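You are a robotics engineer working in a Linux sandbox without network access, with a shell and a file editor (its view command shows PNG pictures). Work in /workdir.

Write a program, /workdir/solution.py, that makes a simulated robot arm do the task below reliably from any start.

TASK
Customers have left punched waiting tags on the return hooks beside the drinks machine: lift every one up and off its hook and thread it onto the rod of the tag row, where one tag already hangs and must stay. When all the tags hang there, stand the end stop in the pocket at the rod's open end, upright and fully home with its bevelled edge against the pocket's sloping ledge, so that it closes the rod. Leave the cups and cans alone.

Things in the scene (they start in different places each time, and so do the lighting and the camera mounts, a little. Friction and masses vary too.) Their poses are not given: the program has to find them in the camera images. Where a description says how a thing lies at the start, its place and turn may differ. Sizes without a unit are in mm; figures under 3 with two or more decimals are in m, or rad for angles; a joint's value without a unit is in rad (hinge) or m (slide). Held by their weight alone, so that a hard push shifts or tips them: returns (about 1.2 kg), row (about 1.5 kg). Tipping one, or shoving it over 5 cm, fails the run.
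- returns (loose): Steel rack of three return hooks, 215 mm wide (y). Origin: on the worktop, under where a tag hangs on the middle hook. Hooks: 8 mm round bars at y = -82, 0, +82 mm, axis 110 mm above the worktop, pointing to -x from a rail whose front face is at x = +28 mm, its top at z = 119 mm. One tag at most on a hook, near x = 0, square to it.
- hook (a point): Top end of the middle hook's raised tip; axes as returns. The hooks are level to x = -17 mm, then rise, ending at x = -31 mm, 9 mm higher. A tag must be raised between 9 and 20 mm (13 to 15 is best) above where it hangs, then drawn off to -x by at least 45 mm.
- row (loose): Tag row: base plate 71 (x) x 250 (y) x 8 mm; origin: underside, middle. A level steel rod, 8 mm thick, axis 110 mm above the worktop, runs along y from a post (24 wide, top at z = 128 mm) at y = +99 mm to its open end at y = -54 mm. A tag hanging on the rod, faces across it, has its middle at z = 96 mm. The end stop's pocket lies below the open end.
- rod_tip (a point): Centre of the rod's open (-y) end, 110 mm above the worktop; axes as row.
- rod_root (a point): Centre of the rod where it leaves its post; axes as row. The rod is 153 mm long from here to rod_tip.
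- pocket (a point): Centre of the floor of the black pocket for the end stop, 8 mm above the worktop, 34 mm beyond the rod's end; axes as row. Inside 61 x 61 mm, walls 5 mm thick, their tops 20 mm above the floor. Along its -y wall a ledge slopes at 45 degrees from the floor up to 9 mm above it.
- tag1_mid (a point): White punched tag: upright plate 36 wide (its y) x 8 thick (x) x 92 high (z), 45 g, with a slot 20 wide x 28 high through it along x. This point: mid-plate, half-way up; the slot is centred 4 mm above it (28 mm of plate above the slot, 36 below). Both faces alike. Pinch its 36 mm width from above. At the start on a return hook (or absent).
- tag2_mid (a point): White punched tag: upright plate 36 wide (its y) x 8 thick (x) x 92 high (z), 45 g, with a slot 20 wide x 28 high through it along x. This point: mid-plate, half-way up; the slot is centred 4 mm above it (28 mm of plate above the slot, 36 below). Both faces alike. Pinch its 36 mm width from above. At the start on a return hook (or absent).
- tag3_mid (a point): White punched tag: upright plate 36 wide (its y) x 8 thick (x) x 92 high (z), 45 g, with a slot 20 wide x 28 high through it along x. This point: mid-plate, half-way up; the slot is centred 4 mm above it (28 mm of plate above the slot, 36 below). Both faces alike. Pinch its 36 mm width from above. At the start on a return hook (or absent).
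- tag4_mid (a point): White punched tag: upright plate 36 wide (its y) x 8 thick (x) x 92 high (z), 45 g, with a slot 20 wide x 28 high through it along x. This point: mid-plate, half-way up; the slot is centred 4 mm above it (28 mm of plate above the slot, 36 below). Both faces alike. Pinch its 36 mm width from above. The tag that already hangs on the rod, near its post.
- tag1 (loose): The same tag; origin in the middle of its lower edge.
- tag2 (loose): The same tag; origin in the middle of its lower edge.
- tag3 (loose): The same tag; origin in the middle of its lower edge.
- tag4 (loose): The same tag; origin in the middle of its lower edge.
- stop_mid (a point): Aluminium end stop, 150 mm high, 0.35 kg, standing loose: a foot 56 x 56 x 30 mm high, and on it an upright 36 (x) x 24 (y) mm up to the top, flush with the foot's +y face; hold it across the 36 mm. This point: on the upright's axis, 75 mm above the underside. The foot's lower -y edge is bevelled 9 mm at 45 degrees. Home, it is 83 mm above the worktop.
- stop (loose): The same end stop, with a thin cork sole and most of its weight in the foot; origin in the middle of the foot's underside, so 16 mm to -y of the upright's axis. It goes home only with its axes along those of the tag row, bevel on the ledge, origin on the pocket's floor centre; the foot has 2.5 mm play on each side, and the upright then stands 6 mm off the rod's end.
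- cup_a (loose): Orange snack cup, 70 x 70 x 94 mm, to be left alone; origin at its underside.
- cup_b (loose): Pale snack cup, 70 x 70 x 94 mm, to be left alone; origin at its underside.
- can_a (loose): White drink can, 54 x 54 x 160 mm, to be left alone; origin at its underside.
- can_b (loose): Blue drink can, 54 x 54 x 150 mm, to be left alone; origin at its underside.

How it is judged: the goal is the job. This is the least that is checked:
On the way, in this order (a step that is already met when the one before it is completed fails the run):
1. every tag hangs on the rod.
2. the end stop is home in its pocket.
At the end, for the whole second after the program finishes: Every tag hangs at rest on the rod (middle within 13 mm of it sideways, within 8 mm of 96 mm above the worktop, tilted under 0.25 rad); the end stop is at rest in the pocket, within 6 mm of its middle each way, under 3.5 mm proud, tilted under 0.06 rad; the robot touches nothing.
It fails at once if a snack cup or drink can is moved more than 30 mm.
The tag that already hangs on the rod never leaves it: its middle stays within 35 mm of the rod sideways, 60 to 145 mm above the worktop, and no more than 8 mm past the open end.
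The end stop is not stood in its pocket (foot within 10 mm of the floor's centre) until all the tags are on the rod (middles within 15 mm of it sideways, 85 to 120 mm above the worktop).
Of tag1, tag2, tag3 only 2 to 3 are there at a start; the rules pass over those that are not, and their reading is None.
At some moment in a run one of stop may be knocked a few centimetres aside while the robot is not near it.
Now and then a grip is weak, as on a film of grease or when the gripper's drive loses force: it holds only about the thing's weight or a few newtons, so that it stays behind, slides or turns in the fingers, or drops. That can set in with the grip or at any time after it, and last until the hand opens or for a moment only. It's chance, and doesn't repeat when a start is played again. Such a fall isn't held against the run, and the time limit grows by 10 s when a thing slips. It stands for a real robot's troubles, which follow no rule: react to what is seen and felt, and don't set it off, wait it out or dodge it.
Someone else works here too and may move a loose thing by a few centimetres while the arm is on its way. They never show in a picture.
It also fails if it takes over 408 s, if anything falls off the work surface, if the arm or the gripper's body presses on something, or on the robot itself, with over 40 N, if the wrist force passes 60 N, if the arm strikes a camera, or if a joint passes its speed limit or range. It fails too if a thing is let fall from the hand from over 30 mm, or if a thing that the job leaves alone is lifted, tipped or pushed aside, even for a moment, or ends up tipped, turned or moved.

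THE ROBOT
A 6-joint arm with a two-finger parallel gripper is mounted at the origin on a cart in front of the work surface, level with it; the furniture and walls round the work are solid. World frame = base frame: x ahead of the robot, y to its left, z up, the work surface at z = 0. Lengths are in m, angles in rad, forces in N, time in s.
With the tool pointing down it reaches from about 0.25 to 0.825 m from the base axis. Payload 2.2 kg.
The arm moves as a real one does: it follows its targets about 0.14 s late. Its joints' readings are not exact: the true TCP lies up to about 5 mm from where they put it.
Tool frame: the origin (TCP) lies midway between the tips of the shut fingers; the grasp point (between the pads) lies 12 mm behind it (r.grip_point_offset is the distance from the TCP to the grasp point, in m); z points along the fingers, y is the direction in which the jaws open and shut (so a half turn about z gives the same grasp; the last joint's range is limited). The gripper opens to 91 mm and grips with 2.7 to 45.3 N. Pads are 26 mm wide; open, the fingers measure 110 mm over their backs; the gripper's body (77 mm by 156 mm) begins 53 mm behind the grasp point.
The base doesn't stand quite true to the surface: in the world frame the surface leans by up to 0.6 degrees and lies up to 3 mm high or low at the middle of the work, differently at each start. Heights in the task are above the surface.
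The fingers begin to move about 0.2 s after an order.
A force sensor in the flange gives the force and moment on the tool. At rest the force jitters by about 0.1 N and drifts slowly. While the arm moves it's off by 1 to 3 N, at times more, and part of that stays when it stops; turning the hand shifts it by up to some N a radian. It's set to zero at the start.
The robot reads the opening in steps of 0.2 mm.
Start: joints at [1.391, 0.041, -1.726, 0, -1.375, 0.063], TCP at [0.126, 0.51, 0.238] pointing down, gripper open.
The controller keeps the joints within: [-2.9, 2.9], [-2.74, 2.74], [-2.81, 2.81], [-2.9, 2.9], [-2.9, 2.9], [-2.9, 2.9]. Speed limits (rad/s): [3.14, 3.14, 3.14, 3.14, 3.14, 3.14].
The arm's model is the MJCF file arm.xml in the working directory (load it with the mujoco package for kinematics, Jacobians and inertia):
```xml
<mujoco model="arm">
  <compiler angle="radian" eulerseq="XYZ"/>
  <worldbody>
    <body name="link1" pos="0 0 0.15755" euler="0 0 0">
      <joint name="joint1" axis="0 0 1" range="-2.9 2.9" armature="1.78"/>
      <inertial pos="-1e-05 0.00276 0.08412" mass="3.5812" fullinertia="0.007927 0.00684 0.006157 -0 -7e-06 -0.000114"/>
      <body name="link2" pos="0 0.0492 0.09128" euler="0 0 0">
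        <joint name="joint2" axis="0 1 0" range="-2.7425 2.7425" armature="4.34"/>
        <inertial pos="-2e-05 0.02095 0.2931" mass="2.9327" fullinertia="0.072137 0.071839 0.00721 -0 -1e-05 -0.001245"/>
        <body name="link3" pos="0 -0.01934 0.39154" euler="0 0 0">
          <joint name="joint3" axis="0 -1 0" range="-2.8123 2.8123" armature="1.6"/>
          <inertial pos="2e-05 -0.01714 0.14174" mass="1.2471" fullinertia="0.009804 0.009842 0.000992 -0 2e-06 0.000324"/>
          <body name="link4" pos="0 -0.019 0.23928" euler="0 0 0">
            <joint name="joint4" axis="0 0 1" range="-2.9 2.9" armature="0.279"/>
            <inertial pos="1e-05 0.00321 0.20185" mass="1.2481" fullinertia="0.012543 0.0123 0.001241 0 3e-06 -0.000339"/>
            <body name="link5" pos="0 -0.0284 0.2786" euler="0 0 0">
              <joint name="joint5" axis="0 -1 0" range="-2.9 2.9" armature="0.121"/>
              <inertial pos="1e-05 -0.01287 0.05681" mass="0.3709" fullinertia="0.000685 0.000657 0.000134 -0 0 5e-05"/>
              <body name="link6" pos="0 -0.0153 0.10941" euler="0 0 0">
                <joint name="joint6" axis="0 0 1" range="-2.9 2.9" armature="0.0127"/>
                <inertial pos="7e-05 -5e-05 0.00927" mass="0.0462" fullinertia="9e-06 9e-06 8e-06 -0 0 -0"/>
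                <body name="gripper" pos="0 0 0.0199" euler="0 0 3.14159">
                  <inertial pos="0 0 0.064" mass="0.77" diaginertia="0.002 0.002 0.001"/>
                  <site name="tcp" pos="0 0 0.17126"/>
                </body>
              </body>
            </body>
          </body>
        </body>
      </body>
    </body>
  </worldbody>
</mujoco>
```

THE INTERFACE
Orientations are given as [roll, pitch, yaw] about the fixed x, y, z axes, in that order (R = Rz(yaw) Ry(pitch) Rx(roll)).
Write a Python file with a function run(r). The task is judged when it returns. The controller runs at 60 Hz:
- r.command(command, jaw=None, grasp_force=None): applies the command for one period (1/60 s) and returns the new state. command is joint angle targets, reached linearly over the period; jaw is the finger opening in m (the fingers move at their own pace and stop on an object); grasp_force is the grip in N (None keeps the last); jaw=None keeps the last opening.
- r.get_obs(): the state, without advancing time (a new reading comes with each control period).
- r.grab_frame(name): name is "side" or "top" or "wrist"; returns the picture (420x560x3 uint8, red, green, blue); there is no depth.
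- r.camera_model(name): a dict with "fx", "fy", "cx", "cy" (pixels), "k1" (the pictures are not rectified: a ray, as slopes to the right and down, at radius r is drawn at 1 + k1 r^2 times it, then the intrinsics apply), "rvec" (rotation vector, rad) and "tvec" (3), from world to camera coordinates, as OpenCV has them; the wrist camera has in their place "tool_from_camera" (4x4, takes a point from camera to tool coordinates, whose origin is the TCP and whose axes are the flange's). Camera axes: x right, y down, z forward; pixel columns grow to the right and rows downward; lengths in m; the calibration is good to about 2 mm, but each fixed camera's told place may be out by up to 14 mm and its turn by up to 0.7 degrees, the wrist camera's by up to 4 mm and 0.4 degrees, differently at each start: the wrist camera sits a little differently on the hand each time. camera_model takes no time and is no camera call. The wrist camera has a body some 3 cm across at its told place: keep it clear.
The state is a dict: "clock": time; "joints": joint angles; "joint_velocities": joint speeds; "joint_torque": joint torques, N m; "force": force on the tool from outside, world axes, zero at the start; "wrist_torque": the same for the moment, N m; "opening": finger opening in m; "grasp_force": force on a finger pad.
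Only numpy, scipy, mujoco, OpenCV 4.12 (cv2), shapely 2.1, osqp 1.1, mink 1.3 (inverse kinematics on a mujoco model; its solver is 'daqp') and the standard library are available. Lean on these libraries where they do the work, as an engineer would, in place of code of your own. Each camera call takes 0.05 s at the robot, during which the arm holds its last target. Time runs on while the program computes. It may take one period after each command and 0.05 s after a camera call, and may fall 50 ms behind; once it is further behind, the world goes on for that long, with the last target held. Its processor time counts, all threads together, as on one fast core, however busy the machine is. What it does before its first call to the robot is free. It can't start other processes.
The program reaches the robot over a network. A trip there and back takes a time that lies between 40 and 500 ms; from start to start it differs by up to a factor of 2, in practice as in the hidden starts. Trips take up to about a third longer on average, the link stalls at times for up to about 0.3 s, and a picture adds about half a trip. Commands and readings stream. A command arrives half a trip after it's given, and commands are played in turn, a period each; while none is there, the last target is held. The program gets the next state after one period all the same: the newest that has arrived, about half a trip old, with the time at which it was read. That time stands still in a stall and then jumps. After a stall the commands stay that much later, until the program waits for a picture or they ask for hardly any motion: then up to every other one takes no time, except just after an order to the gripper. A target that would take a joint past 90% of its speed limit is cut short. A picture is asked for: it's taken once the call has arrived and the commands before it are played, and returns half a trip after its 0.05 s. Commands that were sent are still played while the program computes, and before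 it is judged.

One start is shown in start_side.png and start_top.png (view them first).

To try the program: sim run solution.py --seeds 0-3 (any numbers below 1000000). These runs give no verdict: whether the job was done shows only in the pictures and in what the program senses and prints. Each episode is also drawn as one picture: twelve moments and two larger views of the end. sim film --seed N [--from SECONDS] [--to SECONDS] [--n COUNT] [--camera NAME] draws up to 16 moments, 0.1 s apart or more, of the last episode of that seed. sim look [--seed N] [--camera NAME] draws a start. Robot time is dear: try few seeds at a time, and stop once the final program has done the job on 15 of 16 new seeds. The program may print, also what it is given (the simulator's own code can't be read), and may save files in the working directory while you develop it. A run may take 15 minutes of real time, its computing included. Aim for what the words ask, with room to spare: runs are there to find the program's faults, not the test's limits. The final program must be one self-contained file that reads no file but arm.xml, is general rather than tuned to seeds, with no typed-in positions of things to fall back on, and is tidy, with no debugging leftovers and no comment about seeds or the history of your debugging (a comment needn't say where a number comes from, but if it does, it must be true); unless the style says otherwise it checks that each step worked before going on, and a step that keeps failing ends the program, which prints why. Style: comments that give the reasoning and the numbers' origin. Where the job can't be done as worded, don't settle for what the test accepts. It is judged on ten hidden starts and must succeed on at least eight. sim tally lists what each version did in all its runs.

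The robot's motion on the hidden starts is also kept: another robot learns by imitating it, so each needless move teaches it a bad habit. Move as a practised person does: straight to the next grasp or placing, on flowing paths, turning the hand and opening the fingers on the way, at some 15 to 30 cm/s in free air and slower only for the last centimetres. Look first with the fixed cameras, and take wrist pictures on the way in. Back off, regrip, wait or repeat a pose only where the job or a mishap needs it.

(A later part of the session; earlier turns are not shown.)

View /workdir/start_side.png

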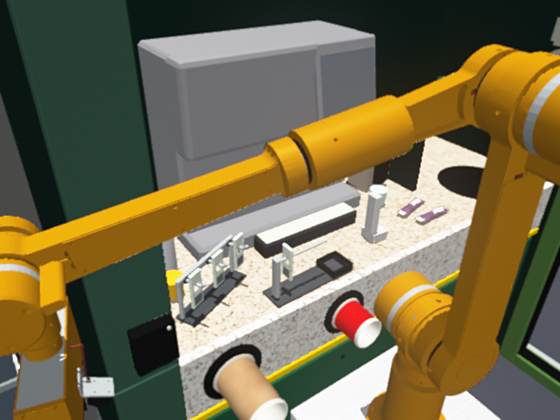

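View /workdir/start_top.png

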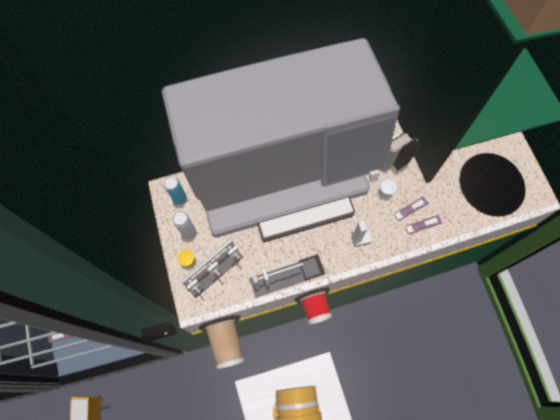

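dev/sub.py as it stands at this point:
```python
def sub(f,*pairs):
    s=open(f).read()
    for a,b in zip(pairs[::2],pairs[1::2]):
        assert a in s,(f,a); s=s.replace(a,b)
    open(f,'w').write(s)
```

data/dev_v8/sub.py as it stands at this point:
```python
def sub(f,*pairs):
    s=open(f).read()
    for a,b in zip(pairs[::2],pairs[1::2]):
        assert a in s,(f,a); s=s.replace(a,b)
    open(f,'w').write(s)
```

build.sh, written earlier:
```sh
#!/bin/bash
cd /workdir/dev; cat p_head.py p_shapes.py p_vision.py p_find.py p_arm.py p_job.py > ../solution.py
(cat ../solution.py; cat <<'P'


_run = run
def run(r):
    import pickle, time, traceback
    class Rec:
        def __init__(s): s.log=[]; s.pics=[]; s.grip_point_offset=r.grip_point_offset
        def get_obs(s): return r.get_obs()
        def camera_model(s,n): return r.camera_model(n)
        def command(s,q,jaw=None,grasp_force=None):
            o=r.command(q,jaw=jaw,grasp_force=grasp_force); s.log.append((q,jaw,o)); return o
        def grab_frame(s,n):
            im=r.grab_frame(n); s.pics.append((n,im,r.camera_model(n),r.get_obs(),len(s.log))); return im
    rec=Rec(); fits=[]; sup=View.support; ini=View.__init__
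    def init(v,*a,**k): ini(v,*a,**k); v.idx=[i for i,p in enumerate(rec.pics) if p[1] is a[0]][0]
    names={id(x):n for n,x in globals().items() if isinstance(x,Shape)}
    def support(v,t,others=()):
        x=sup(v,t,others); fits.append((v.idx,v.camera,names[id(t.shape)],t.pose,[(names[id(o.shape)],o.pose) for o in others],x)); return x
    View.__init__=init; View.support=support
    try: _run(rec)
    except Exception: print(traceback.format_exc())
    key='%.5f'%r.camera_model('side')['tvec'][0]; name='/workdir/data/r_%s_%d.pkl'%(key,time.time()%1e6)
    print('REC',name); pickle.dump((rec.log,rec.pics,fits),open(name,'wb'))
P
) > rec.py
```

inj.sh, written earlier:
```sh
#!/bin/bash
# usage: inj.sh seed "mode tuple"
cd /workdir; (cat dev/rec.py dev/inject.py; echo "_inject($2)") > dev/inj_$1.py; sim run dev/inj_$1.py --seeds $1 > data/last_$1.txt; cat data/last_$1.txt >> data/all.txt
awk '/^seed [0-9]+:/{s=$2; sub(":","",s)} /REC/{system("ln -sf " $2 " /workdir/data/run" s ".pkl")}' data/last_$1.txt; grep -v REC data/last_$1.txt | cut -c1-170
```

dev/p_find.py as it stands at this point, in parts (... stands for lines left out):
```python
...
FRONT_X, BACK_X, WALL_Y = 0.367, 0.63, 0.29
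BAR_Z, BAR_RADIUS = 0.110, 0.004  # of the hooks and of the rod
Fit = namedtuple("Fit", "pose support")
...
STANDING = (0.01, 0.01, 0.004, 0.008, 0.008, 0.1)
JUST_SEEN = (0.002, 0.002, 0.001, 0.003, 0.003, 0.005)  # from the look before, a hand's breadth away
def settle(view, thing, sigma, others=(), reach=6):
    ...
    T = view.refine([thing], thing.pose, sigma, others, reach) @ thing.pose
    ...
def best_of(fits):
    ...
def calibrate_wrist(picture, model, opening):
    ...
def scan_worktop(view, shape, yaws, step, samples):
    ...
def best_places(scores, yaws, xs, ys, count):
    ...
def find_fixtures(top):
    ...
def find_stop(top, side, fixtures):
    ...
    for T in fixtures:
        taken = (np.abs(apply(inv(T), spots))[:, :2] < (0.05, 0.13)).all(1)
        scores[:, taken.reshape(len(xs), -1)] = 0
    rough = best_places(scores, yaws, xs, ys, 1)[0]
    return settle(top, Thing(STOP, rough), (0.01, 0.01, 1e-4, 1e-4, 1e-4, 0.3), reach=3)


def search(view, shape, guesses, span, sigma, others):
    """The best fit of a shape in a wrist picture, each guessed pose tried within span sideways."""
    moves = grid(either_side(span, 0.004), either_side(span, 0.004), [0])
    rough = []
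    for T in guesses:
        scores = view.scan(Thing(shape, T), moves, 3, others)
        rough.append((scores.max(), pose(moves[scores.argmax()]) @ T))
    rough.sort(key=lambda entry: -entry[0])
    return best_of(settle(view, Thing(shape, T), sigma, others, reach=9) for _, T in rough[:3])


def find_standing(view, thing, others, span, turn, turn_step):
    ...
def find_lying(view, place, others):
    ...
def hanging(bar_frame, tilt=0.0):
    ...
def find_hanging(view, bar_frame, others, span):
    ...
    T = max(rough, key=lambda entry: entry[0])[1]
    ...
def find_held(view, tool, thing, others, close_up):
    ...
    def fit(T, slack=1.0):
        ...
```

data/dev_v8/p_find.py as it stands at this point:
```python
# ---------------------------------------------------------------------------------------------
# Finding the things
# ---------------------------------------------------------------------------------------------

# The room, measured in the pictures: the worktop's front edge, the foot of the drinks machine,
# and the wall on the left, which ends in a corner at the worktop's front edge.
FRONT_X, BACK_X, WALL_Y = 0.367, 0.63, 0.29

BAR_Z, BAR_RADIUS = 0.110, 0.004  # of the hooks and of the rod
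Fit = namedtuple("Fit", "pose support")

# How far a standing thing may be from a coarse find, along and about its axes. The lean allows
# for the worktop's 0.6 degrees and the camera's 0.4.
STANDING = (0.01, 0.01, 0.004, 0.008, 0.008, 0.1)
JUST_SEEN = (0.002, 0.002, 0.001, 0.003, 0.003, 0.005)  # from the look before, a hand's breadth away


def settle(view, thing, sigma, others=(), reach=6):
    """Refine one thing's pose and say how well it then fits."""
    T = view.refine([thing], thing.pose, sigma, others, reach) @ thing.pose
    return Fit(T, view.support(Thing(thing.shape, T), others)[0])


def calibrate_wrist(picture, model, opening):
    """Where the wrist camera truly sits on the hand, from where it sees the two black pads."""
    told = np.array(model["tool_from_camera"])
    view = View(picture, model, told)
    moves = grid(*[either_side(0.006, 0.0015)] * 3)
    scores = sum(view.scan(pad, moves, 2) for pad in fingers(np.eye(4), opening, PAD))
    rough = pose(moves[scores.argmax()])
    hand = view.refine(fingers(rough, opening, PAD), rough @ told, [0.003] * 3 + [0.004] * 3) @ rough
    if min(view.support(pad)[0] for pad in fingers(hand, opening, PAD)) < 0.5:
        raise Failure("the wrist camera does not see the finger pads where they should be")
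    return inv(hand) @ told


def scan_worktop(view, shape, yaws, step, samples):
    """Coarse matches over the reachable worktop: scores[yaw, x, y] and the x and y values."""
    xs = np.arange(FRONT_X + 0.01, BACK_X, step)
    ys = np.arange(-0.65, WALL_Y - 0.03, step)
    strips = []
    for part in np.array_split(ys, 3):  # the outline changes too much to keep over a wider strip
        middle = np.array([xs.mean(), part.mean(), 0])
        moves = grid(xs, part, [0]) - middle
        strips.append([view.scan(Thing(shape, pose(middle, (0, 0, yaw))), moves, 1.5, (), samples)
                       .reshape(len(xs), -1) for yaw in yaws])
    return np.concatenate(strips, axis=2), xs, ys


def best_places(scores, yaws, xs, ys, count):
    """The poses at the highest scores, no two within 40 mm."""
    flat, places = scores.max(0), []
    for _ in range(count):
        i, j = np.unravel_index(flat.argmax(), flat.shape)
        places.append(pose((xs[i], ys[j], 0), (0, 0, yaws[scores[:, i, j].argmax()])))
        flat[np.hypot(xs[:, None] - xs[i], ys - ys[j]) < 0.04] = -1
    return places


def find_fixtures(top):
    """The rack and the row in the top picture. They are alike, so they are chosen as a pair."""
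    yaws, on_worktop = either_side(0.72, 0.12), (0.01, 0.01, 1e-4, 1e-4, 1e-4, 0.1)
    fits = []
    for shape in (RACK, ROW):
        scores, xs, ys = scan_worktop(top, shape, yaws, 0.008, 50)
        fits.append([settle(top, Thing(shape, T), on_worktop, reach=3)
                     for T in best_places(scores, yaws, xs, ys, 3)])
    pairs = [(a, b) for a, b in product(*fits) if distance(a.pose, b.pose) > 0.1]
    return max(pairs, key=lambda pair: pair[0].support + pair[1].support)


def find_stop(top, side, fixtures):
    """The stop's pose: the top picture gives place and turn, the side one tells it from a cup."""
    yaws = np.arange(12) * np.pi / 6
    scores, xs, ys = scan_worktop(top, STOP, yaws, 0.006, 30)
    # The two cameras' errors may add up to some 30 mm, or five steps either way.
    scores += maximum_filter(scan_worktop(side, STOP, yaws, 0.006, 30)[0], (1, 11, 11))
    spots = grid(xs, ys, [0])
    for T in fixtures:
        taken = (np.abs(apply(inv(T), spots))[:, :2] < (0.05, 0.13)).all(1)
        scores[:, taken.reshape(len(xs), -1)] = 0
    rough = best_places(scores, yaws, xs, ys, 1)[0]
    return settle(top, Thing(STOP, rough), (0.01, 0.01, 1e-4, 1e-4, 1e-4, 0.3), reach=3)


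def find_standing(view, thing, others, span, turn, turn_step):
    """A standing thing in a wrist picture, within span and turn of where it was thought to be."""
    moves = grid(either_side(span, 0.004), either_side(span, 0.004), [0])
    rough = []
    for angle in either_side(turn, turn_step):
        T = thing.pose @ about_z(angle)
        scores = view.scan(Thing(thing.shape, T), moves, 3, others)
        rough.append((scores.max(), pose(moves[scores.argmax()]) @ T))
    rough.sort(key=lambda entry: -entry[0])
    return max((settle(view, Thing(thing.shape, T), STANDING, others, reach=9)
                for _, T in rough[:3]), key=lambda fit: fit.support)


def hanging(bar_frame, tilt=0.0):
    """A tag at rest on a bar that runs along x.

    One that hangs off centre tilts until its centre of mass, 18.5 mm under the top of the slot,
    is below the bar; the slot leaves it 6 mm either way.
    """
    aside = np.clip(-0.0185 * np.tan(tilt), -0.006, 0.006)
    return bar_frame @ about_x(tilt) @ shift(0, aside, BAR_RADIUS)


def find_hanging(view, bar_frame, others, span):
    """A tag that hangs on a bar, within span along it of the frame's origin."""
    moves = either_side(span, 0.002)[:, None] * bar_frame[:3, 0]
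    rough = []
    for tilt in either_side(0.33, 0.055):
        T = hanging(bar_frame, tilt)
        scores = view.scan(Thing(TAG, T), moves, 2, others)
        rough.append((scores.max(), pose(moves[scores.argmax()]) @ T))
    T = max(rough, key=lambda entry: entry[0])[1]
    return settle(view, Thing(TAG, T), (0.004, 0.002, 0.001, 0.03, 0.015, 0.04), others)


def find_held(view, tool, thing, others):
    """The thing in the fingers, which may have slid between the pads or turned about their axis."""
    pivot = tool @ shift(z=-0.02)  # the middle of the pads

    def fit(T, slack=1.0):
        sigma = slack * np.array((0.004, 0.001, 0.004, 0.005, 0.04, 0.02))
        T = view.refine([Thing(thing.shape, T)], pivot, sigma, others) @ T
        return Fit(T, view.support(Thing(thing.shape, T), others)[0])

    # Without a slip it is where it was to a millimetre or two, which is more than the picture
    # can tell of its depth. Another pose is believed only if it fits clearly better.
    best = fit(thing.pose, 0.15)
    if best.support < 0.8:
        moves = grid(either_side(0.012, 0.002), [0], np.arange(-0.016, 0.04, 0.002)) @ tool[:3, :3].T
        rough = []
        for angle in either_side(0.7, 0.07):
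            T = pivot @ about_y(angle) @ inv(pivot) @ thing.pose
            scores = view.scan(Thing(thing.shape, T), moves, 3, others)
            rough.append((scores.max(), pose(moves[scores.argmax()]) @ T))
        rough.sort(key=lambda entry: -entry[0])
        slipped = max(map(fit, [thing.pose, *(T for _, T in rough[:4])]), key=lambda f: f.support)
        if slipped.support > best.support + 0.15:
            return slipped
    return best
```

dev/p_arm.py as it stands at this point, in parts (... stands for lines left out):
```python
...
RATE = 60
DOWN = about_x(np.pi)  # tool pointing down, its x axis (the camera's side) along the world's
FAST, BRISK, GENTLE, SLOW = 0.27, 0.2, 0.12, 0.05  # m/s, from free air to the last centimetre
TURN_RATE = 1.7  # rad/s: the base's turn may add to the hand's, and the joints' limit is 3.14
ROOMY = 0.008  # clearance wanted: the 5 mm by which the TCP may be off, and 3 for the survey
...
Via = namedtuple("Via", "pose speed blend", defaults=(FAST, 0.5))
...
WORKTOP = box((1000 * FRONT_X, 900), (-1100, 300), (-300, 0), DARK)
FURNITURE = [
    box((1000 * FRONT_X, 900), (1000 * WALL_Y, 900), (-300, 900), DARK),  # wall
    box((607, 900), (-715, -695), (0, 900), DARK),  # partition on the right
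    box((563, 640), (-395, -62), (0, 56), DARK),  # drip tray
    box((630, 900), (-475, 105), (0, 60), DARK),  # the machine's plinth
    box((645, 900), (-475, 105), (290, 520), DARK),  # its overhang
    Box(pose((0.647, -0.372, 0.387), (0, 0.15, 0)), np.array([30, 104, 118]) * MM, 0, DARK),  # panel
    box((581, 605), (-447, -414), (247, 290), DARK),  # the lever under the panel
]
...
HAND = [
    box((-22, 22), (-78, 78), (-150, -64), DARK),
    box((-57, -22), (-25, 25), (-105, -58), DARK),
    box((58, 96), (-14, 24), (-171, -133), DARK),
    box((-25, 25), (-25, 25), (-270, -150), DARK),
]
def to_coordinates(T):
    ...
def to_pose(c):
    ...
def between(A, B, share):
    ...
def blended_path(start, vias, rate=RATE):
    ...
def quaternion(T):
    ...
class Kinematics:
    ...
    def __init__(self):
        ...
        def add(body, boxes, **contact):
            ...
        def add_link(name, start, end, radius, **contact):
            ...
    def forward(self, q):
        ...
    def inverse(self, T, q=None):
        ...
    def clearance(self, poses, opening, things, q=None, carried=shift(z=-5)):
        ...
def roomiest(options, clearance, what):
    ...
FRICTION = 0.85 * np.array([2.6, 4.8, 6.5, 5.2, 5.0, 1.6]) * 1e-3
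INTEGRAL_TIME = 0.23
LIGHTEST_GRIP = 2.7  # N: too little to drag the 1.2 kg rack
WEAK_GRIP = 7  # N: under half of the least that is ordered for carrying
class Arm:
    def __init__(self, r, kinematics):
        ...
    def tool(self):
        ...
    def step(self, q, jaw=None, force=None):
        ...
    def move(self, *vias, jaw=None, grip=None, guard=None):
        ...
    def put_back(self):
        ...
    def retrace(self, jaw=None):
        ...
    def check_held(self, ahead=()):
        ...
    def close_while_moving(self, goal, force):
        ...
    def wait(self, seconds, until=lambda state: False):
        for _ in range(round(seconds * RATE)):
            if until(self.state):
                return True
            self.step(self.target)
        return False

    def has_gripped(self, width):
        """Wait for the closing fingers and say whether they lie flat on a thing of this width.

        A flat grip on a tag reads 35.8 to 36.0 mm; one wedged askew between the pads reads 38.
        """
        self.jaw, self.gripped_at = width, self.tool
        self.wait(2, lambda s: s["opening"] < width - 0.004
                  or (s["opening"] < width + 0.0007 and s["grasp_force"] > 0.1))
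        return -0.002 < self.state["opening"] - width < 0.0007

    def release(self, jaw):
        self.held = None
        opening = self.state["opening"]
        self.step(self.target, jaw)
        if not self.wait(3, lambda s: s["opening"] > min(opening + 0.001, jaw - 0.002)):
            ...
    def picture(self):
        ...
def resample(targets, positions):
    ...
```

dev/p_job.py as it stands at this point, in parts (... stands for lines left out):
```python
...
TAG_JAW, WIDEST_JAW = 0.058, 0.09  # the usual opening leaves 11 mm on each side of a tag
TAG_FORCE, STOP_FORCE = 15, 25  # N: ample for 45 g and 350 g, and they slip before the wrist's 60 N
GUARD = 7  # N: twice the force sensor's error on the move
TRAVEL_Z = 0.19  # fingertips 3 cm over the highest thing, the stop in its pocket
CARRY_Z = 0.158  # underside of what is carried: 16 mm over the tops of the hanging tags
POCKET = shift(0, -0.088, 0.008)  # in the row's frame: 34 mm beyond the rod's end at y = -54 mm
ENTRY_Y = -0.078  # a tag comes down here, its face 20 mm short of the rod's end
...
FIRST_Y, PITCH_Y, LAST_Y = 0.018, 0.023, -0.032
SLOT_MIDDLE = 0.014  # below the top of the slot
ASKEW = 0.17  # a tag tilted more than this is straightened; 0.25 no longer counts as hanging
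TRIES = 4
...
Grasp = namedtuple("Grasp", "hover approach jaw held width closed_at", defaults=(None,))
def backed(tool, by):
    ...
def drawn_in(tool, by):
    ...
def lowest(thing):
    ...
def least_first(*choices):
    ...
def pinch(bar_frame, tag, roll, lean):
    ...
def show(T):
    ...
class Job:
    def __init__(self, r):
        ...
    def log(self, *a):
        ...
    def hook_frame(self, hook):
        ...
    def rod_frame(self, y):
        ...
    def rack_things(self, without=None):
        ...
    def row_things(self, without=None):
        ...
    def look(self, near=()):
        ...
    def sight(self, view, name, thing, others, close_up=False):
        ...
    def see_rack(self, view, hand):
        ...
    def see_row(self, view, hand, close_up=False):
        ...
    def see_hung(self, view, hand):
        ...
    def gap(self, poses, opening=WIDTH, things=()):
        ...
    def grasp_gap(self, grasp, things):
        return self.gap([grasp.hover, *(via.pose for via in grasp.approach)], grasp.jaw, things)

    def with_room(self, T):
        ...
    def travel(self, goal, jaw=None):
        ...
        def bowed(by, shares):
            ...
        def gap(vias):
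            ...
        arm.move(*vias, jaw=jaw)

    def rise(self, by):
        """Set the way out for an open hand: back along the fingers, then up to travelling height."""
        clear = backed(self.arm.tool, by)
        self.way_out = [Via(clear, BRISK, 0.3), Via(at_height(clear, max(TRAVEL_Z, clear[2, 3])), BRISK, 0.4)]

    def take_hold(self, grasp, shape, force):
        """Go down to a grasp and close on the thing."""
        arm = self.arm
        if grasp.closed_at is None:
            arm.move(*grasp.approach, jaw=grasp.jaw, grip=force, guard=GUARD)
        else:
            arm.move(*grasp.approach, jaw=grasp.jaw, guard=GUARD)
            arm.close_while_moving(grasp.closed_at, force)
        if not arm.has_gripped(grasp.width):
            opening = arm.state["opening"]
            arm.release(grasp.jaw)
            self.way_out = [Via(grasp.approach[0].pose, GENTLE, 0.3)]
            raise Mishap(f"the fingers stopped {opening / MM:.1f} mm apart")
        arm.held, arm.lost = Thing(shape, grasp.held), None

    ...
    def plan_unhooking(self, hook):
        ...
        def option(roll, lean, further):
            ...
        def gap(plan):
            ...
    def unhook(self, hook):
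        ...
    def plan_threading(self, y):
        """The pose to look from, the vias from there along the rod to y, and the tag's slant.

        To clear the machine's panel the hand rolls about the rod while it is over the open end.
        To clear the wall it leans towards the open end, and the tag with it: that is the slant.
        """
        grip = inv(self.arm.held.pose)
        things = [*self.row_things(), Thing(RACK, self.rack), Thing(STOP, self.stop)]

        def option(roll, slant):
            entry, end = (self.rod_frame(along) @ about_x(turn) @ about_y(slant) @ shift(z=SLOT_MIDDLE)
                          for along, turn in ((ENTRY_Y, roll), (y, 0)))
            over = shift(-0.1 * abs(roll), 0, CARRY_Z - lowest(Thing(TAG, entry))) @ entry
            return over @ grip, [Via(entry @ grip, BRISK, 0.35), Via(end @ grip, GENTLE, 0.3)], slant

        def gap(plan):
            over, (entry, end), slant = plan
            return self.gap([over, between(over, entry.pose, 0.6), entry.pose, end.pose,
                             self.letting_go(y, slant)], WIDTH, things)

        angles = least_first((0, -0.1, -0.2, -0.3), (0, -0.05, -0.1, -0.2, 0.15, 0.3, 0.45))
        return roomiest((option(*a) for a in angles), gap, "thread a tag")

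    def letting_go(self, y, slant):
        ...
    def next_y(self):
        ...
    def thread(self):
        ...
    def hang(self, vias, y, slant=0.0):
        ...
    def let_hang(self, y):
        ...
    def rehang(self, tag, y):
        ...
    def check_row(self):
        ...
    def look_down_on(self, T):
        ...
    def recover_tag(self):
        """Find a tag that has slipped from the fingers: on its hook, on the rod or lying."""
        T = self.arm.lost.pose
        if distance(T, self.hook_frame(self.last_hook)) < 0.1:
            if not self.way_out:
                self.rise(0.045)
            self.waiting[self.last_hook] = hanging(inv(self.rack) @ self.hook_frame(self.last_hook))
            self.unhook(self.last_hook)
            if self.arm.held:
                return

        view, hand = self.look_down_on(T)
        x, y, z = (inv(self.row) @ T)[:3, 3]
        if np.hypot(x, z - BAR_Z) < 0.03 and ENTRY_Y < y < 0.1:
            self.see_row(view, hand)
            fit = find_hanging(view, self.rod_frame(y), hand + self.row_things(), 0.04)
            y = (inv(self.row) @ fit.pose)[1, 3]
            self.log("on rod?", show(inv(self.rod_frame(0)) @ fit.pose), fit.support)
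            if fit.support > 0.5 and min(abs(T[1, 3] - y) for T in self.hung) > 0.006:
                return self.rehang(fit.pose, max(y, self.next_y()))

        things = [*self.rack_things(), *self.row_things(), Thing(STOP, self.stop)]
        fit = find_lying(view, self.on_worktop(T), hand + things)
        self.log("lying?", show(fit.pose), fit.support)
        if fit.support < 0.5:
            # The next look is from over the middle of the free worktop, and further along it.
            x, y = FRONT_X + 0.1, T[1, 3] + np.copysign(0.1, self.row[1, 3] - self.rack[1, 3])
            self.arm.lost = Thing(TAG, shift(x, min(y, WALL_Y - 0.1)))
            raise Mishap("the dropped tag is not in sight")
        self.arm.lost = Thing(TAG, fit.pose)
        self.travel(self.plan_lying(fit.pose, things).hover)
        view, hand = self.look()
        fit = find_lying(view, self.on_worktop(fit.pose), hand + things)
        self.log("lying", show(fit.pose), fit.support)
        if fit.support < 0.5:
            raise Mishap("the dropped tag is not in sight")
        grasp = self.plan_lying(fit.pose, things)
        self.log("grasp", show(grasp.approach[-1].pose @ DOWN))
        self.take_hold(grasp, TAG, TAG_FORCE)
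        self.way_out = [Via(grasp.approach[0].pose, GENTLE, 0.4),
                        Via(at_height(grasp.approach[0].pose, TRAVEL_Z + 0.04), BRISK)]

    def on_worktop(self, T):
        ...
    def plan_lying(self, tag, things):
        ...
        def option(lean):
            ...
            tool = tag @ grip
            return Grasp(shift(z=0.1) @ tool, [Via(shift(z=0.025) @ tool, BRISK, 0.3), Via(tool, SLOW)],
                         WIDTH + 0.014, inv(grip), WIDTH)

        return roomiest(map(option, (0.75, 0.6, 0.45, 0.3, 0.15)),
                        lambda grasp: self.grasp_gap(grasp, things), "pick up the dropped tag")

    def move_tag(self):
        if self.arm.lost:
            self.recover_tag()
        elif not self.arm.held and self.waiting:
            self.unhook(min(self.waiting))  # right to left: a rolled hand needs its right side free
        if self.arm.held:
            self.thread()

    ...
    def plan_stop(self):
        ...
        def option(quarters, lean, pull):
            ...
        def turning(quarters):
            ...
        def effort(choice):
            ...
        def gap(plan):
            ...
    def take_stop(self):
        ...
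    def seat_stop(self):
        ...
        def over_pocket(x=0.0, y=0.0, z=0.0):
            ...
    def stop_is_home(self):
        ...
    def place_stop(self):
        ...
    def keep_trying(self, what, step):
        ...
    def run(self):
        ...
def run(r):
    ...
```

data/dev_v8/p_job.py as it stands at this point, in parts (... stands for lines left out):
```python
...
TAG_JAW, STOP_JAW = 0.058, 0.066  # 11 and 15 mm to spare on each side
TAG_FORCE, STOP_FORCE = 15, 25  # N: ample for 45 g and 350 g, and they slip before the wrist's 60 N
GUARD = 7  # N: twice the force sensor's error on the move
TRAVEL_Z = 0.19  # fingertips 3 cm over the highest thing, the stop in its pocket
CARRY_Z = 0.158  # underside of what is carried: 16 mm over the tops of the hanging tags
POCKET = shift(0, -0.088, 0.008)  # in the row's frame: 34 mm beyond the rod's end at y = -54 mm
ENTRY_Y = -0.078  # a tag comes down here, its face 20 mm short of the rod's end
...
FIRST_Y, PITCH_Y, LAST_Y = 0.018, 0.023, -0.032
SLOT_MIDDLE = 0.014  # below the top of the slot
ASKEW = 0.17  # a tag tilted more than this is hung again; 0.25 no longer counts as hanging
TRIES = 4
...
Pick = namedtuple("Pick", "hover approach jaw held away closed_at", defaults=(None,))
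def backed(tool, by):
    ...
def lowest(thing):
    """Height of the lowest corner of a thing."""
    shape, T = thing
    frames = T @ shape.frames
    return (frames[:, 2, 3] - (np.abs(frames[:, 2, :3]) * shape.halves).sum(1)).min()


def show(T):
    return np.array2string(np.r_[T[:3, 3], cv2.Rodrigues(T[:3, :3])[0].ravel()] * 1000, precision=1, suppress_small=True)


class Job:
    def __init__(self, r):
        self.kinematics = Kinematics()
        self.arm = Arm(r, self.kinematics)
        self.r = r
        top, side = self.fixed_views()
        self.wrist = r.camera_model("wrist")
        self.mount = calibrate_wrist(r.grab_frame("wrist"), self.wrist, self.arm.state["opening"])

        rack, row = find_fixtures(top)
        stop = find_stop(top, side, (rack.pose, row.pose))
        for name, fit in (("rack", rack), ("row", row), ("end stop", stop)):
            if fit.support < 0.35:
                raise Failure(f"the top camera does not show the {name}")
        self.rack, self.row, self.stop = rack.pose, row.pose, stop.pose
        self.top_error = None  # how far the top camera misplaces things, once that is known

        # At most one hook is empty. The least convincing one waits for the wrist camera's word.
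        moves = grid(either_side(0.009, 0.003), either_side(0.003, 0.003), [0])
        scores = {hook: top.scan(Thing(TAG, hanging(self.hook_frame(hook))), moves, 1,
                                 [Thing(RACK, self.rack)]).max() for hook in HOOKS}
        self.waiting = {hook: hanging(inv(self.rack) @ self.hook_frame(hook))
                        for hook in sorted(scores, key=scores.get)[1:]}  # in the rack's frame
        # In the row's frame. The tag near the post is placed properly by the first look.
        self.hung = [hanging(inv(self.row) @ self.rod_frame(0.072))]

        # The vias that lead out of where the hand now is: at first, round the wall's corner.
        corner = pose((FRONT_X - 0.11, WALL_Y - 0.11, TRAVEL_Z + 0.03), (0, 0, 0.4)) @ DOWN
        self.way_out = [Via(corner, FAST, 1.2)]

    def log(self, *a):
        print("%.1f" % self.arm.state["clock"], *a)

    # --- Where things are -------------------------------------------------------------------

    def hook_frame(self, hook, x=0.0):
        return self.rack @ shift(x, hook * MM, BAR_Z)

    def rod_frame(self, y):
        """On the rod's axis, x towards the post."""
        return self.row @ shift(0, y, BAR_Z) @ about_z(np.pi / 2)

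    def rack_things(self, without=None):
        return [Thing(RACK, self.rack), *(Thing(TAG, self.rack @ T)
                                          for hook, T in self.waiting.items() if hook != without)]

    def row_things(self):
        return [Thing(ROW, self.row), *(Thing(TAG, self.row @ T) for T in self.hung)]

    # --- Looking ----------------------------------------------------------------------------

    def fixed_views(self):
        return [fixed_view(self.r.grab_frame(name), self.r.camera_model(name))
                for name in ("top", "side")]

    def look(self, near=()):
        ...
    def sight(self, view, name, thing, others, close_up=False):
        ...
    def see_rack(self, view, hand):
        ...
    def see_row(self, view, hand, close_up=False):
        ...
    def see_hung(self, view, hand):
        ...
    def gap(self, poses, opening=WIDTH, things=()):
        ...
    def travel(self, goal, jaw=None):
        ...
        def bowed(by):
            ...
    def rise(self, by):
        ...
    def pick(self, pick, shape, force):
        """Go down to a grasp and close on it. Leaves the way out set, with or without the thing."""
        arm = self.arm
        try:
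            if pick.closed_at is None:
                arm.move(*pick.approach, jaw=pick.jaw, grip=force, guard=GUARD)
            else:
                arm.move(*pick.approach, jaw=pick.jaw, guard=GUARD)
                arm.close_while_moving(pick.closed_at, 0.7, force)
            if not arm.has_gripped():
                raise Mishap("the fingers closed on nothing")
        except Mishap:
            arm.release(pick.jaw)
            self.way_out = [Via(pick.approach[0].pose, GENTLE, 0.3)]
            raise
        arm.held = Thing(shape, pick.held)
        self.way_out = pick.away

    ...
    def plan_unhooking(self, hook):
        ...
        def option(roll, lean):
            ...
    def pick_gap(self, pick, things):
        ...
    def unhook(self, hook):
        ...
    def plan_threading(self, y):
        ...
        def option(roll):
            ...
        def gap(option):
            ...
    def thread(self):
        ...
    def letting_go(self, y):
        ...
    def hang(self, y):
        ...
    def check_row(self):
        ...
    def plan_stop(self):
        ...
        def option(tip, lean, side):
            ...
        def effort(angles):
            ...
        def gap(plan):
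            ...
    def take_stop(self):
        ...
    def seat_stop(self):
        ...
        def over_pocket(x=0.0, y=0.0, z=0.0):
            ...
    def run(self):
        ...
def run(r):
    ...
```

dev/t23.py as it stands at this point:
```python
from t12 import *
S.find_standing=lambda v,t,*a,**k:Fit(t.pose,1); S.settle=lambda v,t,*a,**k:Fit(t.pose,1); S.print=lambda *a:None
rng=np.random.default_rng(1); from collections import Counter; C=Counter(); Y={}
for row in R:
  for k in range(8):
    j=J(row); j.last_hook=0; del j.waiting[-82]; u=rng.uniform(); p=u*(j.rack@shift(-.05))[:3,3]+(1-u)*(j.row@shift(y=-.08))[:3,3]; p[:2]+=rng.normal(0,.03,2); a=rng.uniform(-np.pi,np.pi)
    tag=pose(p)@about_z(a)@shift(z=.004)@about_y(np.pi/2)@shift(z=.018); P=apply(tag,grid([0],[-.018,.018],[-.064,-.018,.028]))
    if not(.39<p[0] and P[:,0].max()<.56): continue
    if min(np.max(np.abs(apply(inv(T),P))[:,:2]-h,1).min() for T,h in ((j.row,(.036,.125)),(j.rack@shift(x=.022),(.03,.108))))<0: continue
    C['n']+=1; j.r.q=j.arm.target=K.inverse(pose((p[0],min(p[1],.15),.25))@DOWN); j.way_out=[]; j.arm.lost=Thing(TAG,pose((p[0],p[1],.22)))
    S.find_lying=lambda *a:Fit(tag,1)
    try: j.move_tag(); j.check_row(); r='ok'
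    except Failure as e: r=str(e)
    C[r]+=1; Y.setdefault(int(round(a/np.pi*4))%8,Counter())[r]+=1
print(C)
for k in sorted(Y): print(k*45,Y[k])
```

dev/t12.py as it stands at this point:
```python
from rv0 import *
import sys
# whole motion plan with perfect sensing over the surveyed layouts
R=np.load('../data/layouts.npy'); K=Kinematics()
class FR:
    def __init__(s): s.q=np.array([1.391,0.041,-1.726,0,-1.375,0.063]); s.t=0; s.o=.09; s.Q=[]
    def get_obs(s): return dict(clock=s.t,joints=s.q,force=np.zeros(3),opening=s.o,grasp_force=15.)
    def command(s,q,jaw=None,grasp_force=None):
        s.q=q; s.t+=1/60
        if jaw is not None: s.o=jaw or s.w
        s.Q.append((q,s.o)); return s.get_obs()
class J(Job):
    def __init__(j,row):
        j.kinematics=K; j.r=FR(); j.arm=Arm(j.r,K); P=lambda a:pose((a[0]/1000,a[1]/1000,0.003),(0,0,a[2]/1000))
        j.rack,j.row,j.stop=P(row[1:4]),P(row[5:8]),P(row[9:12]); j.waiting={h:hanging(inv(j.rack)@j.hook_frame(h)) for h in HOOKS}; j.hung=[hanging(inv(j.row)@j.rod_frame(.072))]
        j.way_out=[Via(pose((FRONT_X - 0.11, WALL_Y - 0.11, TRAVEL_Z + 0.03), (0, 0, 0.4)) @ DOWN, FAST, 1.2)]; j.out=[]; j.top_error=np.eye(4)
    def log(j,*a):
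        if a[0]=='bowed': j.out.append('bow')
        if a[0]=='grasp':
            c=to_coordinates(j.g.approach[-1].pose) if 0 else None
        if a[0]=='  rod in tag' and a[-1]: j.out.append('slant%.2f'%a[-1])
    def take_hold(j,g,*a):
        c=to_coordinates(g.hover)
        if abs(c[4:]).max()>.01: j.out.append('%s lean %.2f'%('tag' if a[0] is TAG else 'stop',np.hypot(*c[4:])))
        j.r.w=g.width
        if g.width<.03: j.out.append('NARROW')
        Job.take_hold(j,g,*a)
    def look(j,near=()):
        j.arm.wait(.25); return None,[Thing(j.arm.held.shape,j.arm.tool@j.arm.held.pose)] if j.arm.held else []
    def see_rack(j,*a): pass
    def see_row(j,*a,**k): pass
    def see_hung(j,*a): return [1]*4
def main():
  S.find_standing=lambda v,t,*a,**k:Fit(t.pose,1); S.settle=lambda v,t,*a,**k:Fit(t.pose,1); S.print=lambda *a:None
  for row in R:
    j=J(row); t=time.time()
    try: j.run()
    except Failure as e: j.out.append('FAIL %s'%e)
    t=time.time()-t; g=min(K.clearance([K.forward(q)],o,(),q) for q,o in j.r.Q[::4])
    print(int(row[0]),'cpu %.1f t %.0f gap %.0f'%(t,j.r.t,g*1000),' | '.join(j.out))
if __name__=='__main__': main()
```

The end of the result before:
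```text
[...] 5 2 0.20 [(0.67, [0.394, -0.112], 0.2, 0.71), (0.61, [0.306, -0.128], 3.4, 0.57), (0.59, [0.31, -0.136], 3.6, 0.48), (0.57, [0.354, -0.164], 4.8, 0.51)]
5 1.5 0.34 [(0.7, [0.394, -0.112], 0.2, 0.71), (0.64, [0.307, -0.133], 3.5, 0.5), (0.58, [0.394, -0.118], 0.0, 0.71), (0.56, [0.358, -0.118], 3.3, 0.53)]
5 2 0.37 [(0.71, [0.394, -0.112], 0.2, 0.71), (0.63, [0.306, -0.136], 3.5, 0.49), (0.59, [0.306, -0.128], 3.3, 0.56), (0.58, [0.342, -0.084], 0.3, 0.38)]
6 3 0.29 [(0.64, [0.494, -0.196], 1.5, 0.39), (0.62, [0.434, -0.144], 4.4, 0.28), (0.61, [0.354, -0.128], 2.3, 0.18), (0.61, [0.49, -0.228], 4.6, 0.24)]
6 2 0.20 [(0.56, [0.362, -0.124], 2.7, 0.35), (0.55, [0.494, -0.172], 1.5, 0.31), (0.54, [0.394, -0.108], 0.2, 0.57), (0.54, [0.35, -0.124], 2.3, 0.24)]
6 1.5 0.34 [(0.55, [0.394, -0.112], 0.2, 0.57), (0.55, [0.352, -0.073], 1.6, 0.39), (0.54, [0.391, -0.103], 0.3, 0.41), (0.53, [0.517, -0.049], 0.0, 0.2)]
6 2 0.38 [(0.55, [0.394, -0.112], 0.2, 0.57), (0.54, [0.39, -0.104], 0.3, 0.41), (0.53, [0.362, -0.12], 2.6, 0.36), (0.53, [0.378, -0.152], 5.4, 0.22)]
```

```bash
cd /workdir/dev; python3 - <<'E'
from sub import sub
s=open('p_find.py').read()
a=s.index('def search('); b=s.index('def hanging(')
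s=s[:a]+'''def best_moves(view, shape, guesses, moves, blur, others=(), samples=70):
    """Each guessed pose after the translation that suits it best, the best matches first."""
    rough = []
    for T in guesses:
        scores = view.scan(Thing(shape, T), moves, blur, others, samples)
        rough.append((scores.max(), pose(moves[scores.argmax()]) @ T))
    return [T for _, T in sorted(rough, key=lambda entry: -entry[0])]


def find_standing(view, thing, others, span, turn, turn_step):
    """A standing thing in a wrist picture, within span and turn of where it was thought to be."""
    guesses = [level(thing.pose) @ about_z(angle) for angle in either_side(turn, turn_step)]
    moves = grid(either_side(span, 0.004), either_side(span, 0.004), [0])
    return best_of(settle(view, Thing(thing.shape, T), STANDING, others, reach=9)
                   for T in best_moves(view, thing.shape, guesses, moves, 3, others)[:3])


def lying(place):
    """A tag flat on the worktop, its middle at a place and its top end towards the place's x.

    Both faces are alike, so its own x axis is taken to point down.
    """
    return place @ shift(0.018, 0, 0.004) @ about_y(np.pi / 2)


def find_lying(view, place, others, span):
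    """A tag that lies on the worktop within span of a place, perhaps with one end on a base plate."""
    guesses = [lying(place @ about_z(angle)) for angle in np.arange(36) * np.pi / 18]
    moves = grid(either_side(span, 0.003), either_side(span, 0.003), [0])
    moves = moves[np.abs(place[0, 3] + moves[:, 0] - (FRONT_X + BACK_X) / 2) < (BACK_X - FRONT_X) / 2]
    fit = best_of(settle(view, Thing(TAG, T), (0.004, 0.005, 0.005, 0.1, 0.005, 0.005), others)
                  for T in best_moves(view, TAG, guesses, moves, 1.5, samples=40)[:6])
    propped = settle(view, Thing(TAG, fit.pose), (0.006, 0.004, 0.004, 0.03, 0.1, 0.1), others)
    return propped if propped.support > fit.support + 0.08 else fit


'''+s[b:]
open('p_find.py','w').write(s)
sub('p_find.py','''    rough = []
    for tilt in either_side(0.33, 0.055):
        T = hanging(bar_frame, tilt)
        scores = view.scan(Thing(TAG, T), moves, 2, others)
        rough.append((scores.max(), pose(moves[scores.argmax()]) @ T))
    T = max(rough, key=lambda entry: entry[0])[1]
''','''    guesses = [hanging(bar_frame, tilt) for tilt in either_side(0.33, 0.055)]
    T = best_moves(view, TAG, guesses, moves, 2, others)[0]
''','''        rough = []
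        for angle in either_side(0.7, 0.07):
            T = pivot @ about_y(angle) @ inv(pivot) @ thing.pose
            scores = view.scan(Thing(thing.shape, T), moves, 3, others)
            rough.append((scores.max(), pose(moves[scores.argmax()]) @ T))
        rough.sort(key=lambda entry: -entry[0])
        slipped = best_of(map(fit, [thing.pose, *(T for _, T in rough[:4])]))
''','''        guesses = [pivot @ about_y(angle) @ inv(pivot) @ thing.pose for angle in either_side(0.84, 0.07)]
        slipped = best_of(map(fit, [thing.pose, *best_moves(view, thing.shape, guesses, moves, 3, others)[:4]]))
''')
sub('p_arm.py','''    def has_gripped(self, width):
        """Wait for the closing fingers and say whether they lie flat on a thing of this width.

        A flat grip on a tag reads 35.8 to 36.0 mm; one wedged askew between the pads reads 38.
        """
        self.jaw, self.gripped_at = width, self.tool
        self.wait(2, lambda s: s["opening"] < width - 0.004
                  or (s["opening"] < width + 0.0007 and s["grasp_force"] > 0.1))
        return -0.002 < self.state["opening"] - width < 0.0007
''','''    def has_gripped(self, width):
        """Wait for the closing fingers and say whether they press flat on a thing of this width.

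        A flat grip on a tag reads 35.8 to 36.0 mm; one wedged askew between the pads reads 38.
        """
        self.jaw, self.gripped_at = width, self.tool
        return (self.wait(2, lambda s: s["opening"] < width + 0.0007)
                and self.wait(0.6, lambda s: s["grasp_force"] > WEAK_GRIP)  # allows for a stall
                and self.state["opening"] > width - 0.002)
''')
s=open('p_job.py').read()
a=s.index('''        things = [*self.rack_things(), *self.row_things(), Thing(STOP, self.stop)]
        fit = find_lying'''); b=s.index('    def move_tag(self):')
s=s[:a]+'''        self.pick_up(self.see_lying(view, hand, 0.16))

    def see_lying(self, view, hand, span):
        """The pose of the lost tag on the worktop, whose height is that of the nearer fixture."""
        T = self.arm.lost.pose
        height = min(self.rack, self.row, key=lambda fixture: distance(fixture, T))[2, 3]
        fit = find_lying(view, shift(*T[:2, 3], height), hand + self.all_things(), span)
        self.log("lying", show(fit.pose), fit.support)
        if fit.support < 0.52:
            # The next look is from over the middle of the worktop, further the way it was carried.
            y = T[1, 3] + np.copysign(0.08, self.row[1, 3] - self.rack[1, 3])
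            self.arm.lost = Thing(TAG, shift(FRONT_X + 0.1, min(y, WALL_Y - 0.1)))
            raise Mishap("the dropped tag is not in sight")
        self.arm.lost = Thing(TAG, fit.pose)
        return fit.pose

    def plan_picking_up(self, tag):
        """A grasp of a lying tag, and None or else where to lay it down again.

        To be threaded it is taken by its top end, the hand leaning towards that end: the rest of
        the quarter turn is then how far the hand must lean at the rod. If there is no room for
        that, it is first laid down with its top end towards the robot.
        """
        things = self.all_things()

        def gap(grasp):
            return self.grasp_gap(grasp, things)

        try:
            return roomiest((scoop(tag, 0.008, lean) for lean in (0.75, 0.6, 0.45)), gap, "pick it up"), None
        except NoRoom:
            places = [lying(shift(x, y, self.row[2, 3]) @ about_z(np.pi)) for x, y in
                      product(FRONT_X + np.array([0.055, 0.085, 0.115]), tag[1, 3] + either_side(0.3, 0.03))]
        place = roomiest(sorted(places, key=lambda T: distance(T, tag)),
                         lambda T: min(gap(scoop(T, 0.008, 0.6)), gap(scoop(T, -0.05, 0.3))),
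                         "lay the dropped tag down again")
        options = product((0, 0.2, -0.2, 0.4, -0.4, 0.7, -0.7), (-0.018, 0.012, -0.05), (np.pi, 0))
        return roomiest((scoop(tag, along, lean, spin) for lean, along, spin in options),
                        lambda grasp: min(gap(grasp), self.gap([place @ inv(grasp.held)], grasp.jaw, things)),
                        "pick up the dropped tag"), place

    def pick_up(self, tag):
        """Take a lying tag, ready for threading, or turn it so that the next try can."""
        arm = self.arm
        grasp, _ = self.plan_picking_up(tag)
        self.travel(grasp.hover, grasp.jaw)
        grasp, place = self.plan_picking_up(self.see_lying(*self.look(), 0.03))
        self.log("grasp", show(grasp.approach[-1].pose @ DOWN), place is not None and show(place))
        self.take_hold(grasp, TAG, TAG_FORCE, guard=3 * GUARD)  # the fingertips may touch the worktop
        self.way_out = [Via(grasp.approach[0].pose, GENTLE, 0.4),
                        Via(at_height(grasp.approach[0].pose, TRAVEL_Z + 0.04), BRISK)]
        if place is not None:
            down = shift(z=0.003) @ place @ inv(grasp.held)
            self.travel(at_height(down, TRAVEL_Z))
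            arm.move(Via(shift(z=0.025) @ down, BRISK, 0.3), Via(down, SLOW), guard=3 * GUARD)
            arm.release(grasp.jaw)
            arm.lost = Thing(TAG, place)
            self.way_out = [Via(at_height(down, TRAVEL_Z), BRISK)]
            raise Mishap("the dropped tag had to be turned round first")

'''+s[b:]
open('p_job.py','w').write(s)
sub('p_job.py','def show(T):','''def scoop(tag, along, lean, spin=np.pi):
    """A grasp of a lying tag at a point along it, the hand leaning towards the tag's top end.

    With the default spin the camera is on the side of the tag's bottom end, and so sees its face.
    """
    # The fingers' lower corners, 13 mm off the tool's axis, stop 1.5 mm over the worktop.
    grip = shift(0.0025 - 0.013 * abs(np.sin(lean)), 0, along) @ about_y(lean - np.pi / 2) @ about_z(spin) @ DOWN
    tool = tag @ grip
    return Grasp(shift(z=0.15) @ tool, [Via(shift(z=0.025) @ tool, BRISK, 0.3), Via(tool, SLOW)],
                 WIDTH + 0.014, inv(grip), WIDTH)


def show(T):''','''    # --- Looking ---''','''    def all_things(self):
        return [*self.rack_things(), *self.row_things(), Thing(STOP, self.stop)]

    # --- Looking ---''','''        return self.gap([grasp.hover, *(via.pose for via in grasp.approach)], grasp.jaw, things)
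''','''        near, at = (via.pose for via in grasp.approach)
        return self.gap([*(between(grasp.hover, near, share) for share in (0, 0.33, 0.67, 1)), at], grasp.jaw, things)
''','def take_hold(self, grasp, shape, force):','def take_hold(self, grasp, shape, force, guard=GUARD):','grip=force, guard=GUARD)','grip=force, guard=guard)','jaw=grasp.jaw, guard=GUARD)','jaw=grasp.jaw, guard=guard)',
'''            opening = arm.state["opening"]
''','''            opening, pressing = arm.state["opening"], arm.state["grasp_force"]
''','mm apart")','mm apart, pressing {pressing:.1f} N")','TRIES = 4','TRIES = 5',
'''        things = [*self.row_things(), Thing(RACK, self.rack), Thing(STOP, self.stop)]
''','''        things = self.all_things()
''')
sub('t23.py','''    try: j.move_tag(); j.check_row(); r='ok'
''','''    def fl(*a): return Fit(tag if j.arm.lost.pose[2,3]>.1 else j.arm.lost.pose,1)
    S.find_lying=fl
    try: j.keep_trying('x',j.move_tag); j.check_row(); r='ok'
''','range(8):\n    j=','range(16):\n    j=')
sub('t12.py','def take_hold(j,g,*a):','def take_hold(j,g,*a,**k):','Job.take_hold(j,g,*a)','Job.take_hold(j,g,*a,**k)')
E
./build.sh; time python3 t23.py;  python3 t12.py | grep -E "FAIL|gap [^8]"
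```

```text
Counter({'n': 148, 'ok': 93, 'no room to pick up the dropped tag': 34, 'no room to lay the dropped tag down again': 14, 'no room to travel': 5, 'no room to thread a tag': 2})
0 Counter({'ok': 8, 'no room to pick up the dropped tag': 7, 'no room to travel': 2, 'no room to lay the dropped tag down again': 2})
45 Counter({'ok': 7, 'no room to pick up the dropped tag': 6, 'no room to lay the dropped tag down again': 2})
90 Counter({'no room to pick up the dropped tag': 8, 'ok': 6, 'no room to lay the dropped tag down again': 3})
135 Counter({'ok': 15, 'no room to travel': 3, 'no room to lay the dropped tag down again': 1})
180 Counter({'ok': 18, 'no room to thread a tag': 1})
225 Counter({'ok': 15, 'no room to pick up the dropped tag': 6, 'no room to lay the dropped tag down again': 1})
270 Counter({'ok': 12, 'no room to pick up the dropped tag': 5, 'no room to lay the dropped tag down again': 3, 'no room to thread a tag': 1})
315 Counter({'ok': 12, 'no room to lay the dropped tag down again': 2, 'no room to pick up the dropped tag': 2})

real	0m29.266s
user	0m29.792s
sys	0m0.060s
```

```bash
cd /workdir/dev; python3 - <<'E'
s=open('p_job.py').read()
a=s.index('''            places = [lying(shift'''); b=s.index('    def pick_up(self')
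s=s[:a]+'''            options = product((0, 0.2, -0.2, 0.4, -0.4, 0.7), (-0.018, 0.012, -0.05), (np.pi, 0))
        grasp = roomiest((scoop(tag, along, lean, spin) for lean, along, spin in options), gap,
                         "pick up the dropped tag")

        def gap_at(place):
            ends = (scoop(place, along, 0.6).approach[-1].pose for along in (0.008, -0.05))
            return min(self.gap([T], grasp.jaw, things) for T in (place @ inv(grasp.held), *ends))

        spots = product(FRONT_X + np.array([0.05, 0.09]), tag[1, 3] + either_side(0.32, 0.04), (0, 0.5, -0.5))
        places = [lying(shift(x, y, self.row[2, 3]) @ about_z(np.pi + turn)) for x, y, turn in spots]
        return grasp, roomiest(sorted(places, key=lambda T: distance(T, tag)), gap_at, "lay the tag down again")

'''+s[b:]
open('p_job.py','w').write(s)
E
./build.sh; time python3 t23.py
```

```text
Counter({'n': 148, 'ok': 99, 'no room to pick up the dropped tag': 27, 'no room to lay the tag down again': 16, 'no room to travel': 4, 'no room to thread a tag': 2})
0 Counter({'ok': 10, 'no room to lay the tag down again': 6, 'no room to pick up the dropped tag': 2, 'no room to travel': 1})
45 Counter({'ok': 9, 'no room to pick up the dropped tag': 3, 'no room to lay the tag down again': 3})
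90 Counter({'no room to pick up the dropped tag': 10, 'ok': 7})
135 Counter({'ok': 14, 'no room to travel': 3, 'no room to pick up the dropped tag': 1, 'no room to lay the tag down again': 1})
180 Counter({'ok': 18, 'no room to thread a tag': 1})
225 Counter({'ok': 18, 'no room to pick up the dropped tag': 3, 'no room to lay the tag down again': 1})
270 Counter({'ok': 13, 'no room to pick up the dropped tag': 5, 'no room to lay the tag down again': 2, 'no room to thread a tag': 1})
315 Counter({'ok': 10, 'no room to lay the tag down again': 3, 'no room to pick up the dropped tag': 3})

real	0m21.426s
user	0m21.963s
sys	0m0.050s
```

```bash
cd /workdir/dev; (./inj.sh 114 "('drop',.5)" > ../data/o1 & ./inj.sh 123 "('drop',.6)" > ../data/o2 & ./inj.sh 147 "('drop',.5)" > ../data/o3; wait); cat ../data/o1 ../data/o2 ../data/o3 | grep -vE "^ +[0-9.]+ +(hook|hung 0|row|stop in)"
```

```text
seed 114: ran (45.21 s, 1.02 s of it while the program computed)
  peaks (forces smoothed over 0.04 s; joint_speed as a share of its limit): {'wrist_N': 4.62, 'joint_speed': 0.43}
  printed:
    5.8 rack searched [ 474.3 -254.2    2.3   -9.5  -11.2  -86.2] 0.83 0.28
    5.8 grasp [ 461.6 -334.3  109.    -9.5  -11.2  -86.2] 0.058
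    While trying to move a tag to the rod: the grip was weak
    9.9 rack [ 473.9 -253.8    2.2   -9.8  -12.8  -88. ] 0.83
    9.9 grasp [ 462.5 -335.1  109.    -9.8  -12.8  -88. ] 0.058
    While trying to move a tag to the rod: the grip was weak
    14.0 rack [ 473.8 -253.7    2.2   -9.6  -12.4  -87.9] 0.82
    14.0 grasp [ 463.6 -334.2  106.1   -9.6  -12.4  -87.9] 0.058
    19.5   held [ 0.1  0.3 -0.6  3.4 -5.7  1.9] 0.73 15.0 0.036 [-0.3  0.1 -1. ]
    22.0   held [ 0.2 -0.   0.4  0.3  0.6  0.3] 0.78 15.0 0.036 [-0.4  0.9 -0.7]
    22.0   rod in tag [-0.3  0.6 -6.1  0.3 -1.3 -3.5] slant 0
    22.0   error -0.33983086326648876 2.1804395816858646
    25.2 rack [ 474.2 -254.     2.1   -9.5  -12.1  -88.8] 0.85
    25.2 grasp [ 469.6 -252.8  108.1   -9.5  -12.1  -88.8] 0.058
    29.8   held [-0.7  0.1 -1.7  0.2 -6.5  1.5] 0.86 15.0 0.0358 [-0.8  0.7 -1. ]
    29.8   hung 1 [ 19.5  -0.7   0.   36.6 -10.   -0.1] 0.65
    32.2   held [-0.  -0.  -0.  -0.   0.6  0.1] 0.85 15.0 0.0358 [ 0.2  0.7 -0.3]
    32.2   rod in tag [-0.3  1.1 -5.1  2.1  0.1 -2.1] slant 0
    32.2   error -0.17385348059096464 0.4231701894276884
    35.1 rack [ 473.8 -253.7    1.2   -7.8  -11.   -92.8] 0.85
    35.1 grasp [ 476.1 -170.8  106.6   -7.8  -11.   -92.8] 0.058
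    39.6   held [-0.2  0.1 -0.4  0.6 -8.6  1.1] 0.88 15.0 0.0358 [-0.5  1.  -0.9]
    39.6   hung 1 [ 19.3  -0.9   0.   36.5 -10.2   0.1] 0.64
    39.6   hung 2 [-4.2 -0.3  0.1  6.2  4.7  1.8] 0.69
    41.6   held [-0.  -0.   0.1 -0.  -0.3  0.1] 0.8 15.0 0.0358 [-0.3  0.5 -0.3]
    41.6   rod in tag [-0.9  0.4 -5.2 -0.7  0.3 -2.1] slant 0
    41.6   error -0.660411570375428 1.494738839584558
    43.5   hung 1 [19.  -0.7  0.1 31.2  2.4  0.8] 0.73
    43.5   hung 2 [-4.4 -0.3  0.3 10.5  3.6  0.1] 0.79
    43.5   hung 3 [-26.7  -0.5   0.5  17.1  -1.1   4.2] 0.87
    Stopped: no room to pick up the end stop
seed 114 drawn, picture: /workdir/pics/film_38_114.png
1 run
seed 123: ran (13.67 s, 0.97 s of it while the program computed)
  peaks (forces smoothed over 0.04 s; joint_speed as a share of its limit): {'wrist_N': 1.6, 'joint_speed': 0.39}; upsets: ['stop was moved 18 mm at 6.0 s']
  printed:
    5.1 rack searched [ 449.1 -135.9    7.8   -1.3   -2.5 -160. ] 0.71 0.1
    5.1 grasp [ 446.4 -135.4  113.8   -1.3   -2.5 -160. ] 0.058
    While trying to move a tag to the rod: the fingers lost what they held
    11.8 lying [ 473.   -20.2   15.6 -156.5 1565.5  155.9] 0.8858445599211503
    Stopped: no room to lay the tag down again
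seed 123 drawn, picture: /workdir/pics/film_37_123.png
1 run
seed 147: ran (15.81 s, 1.23 s of it while the program computed)
  peaks (forces smoothed over 0.04 s; joint_speed as a share of its limit): {'wrist_N': 1.62, 'joint_speed': 0.32}; upsets: ['stop was moved 27 mm at 5.0 s']
  printed:
    5.4 rack [ 428.9 -155.4    1.7   -1.1  -10.4 -233.1] 0.8
    5.4 grasp [ 413.7 -236.4  107.7   -1.1  -10.4 -233.1] 0.058
    While trying to move a tag to the rod: the fingers lost what they held
    12.0 lying [  407.2  -136.7     6.  -1039.7  1308.5  1039.7] 0.47388490211765383
    While trying to move a tag to the rod: the dropped tag is not in sight
    14.0 lying [ 434.5 -124.9    5.8 -973.2 1342.3  973.2] 0.5514305211440504
    Stopped: no room to pick up the dropped tag
seed 147 drawn, picture: /workdir/pics/film_36_147.png
1 run
```

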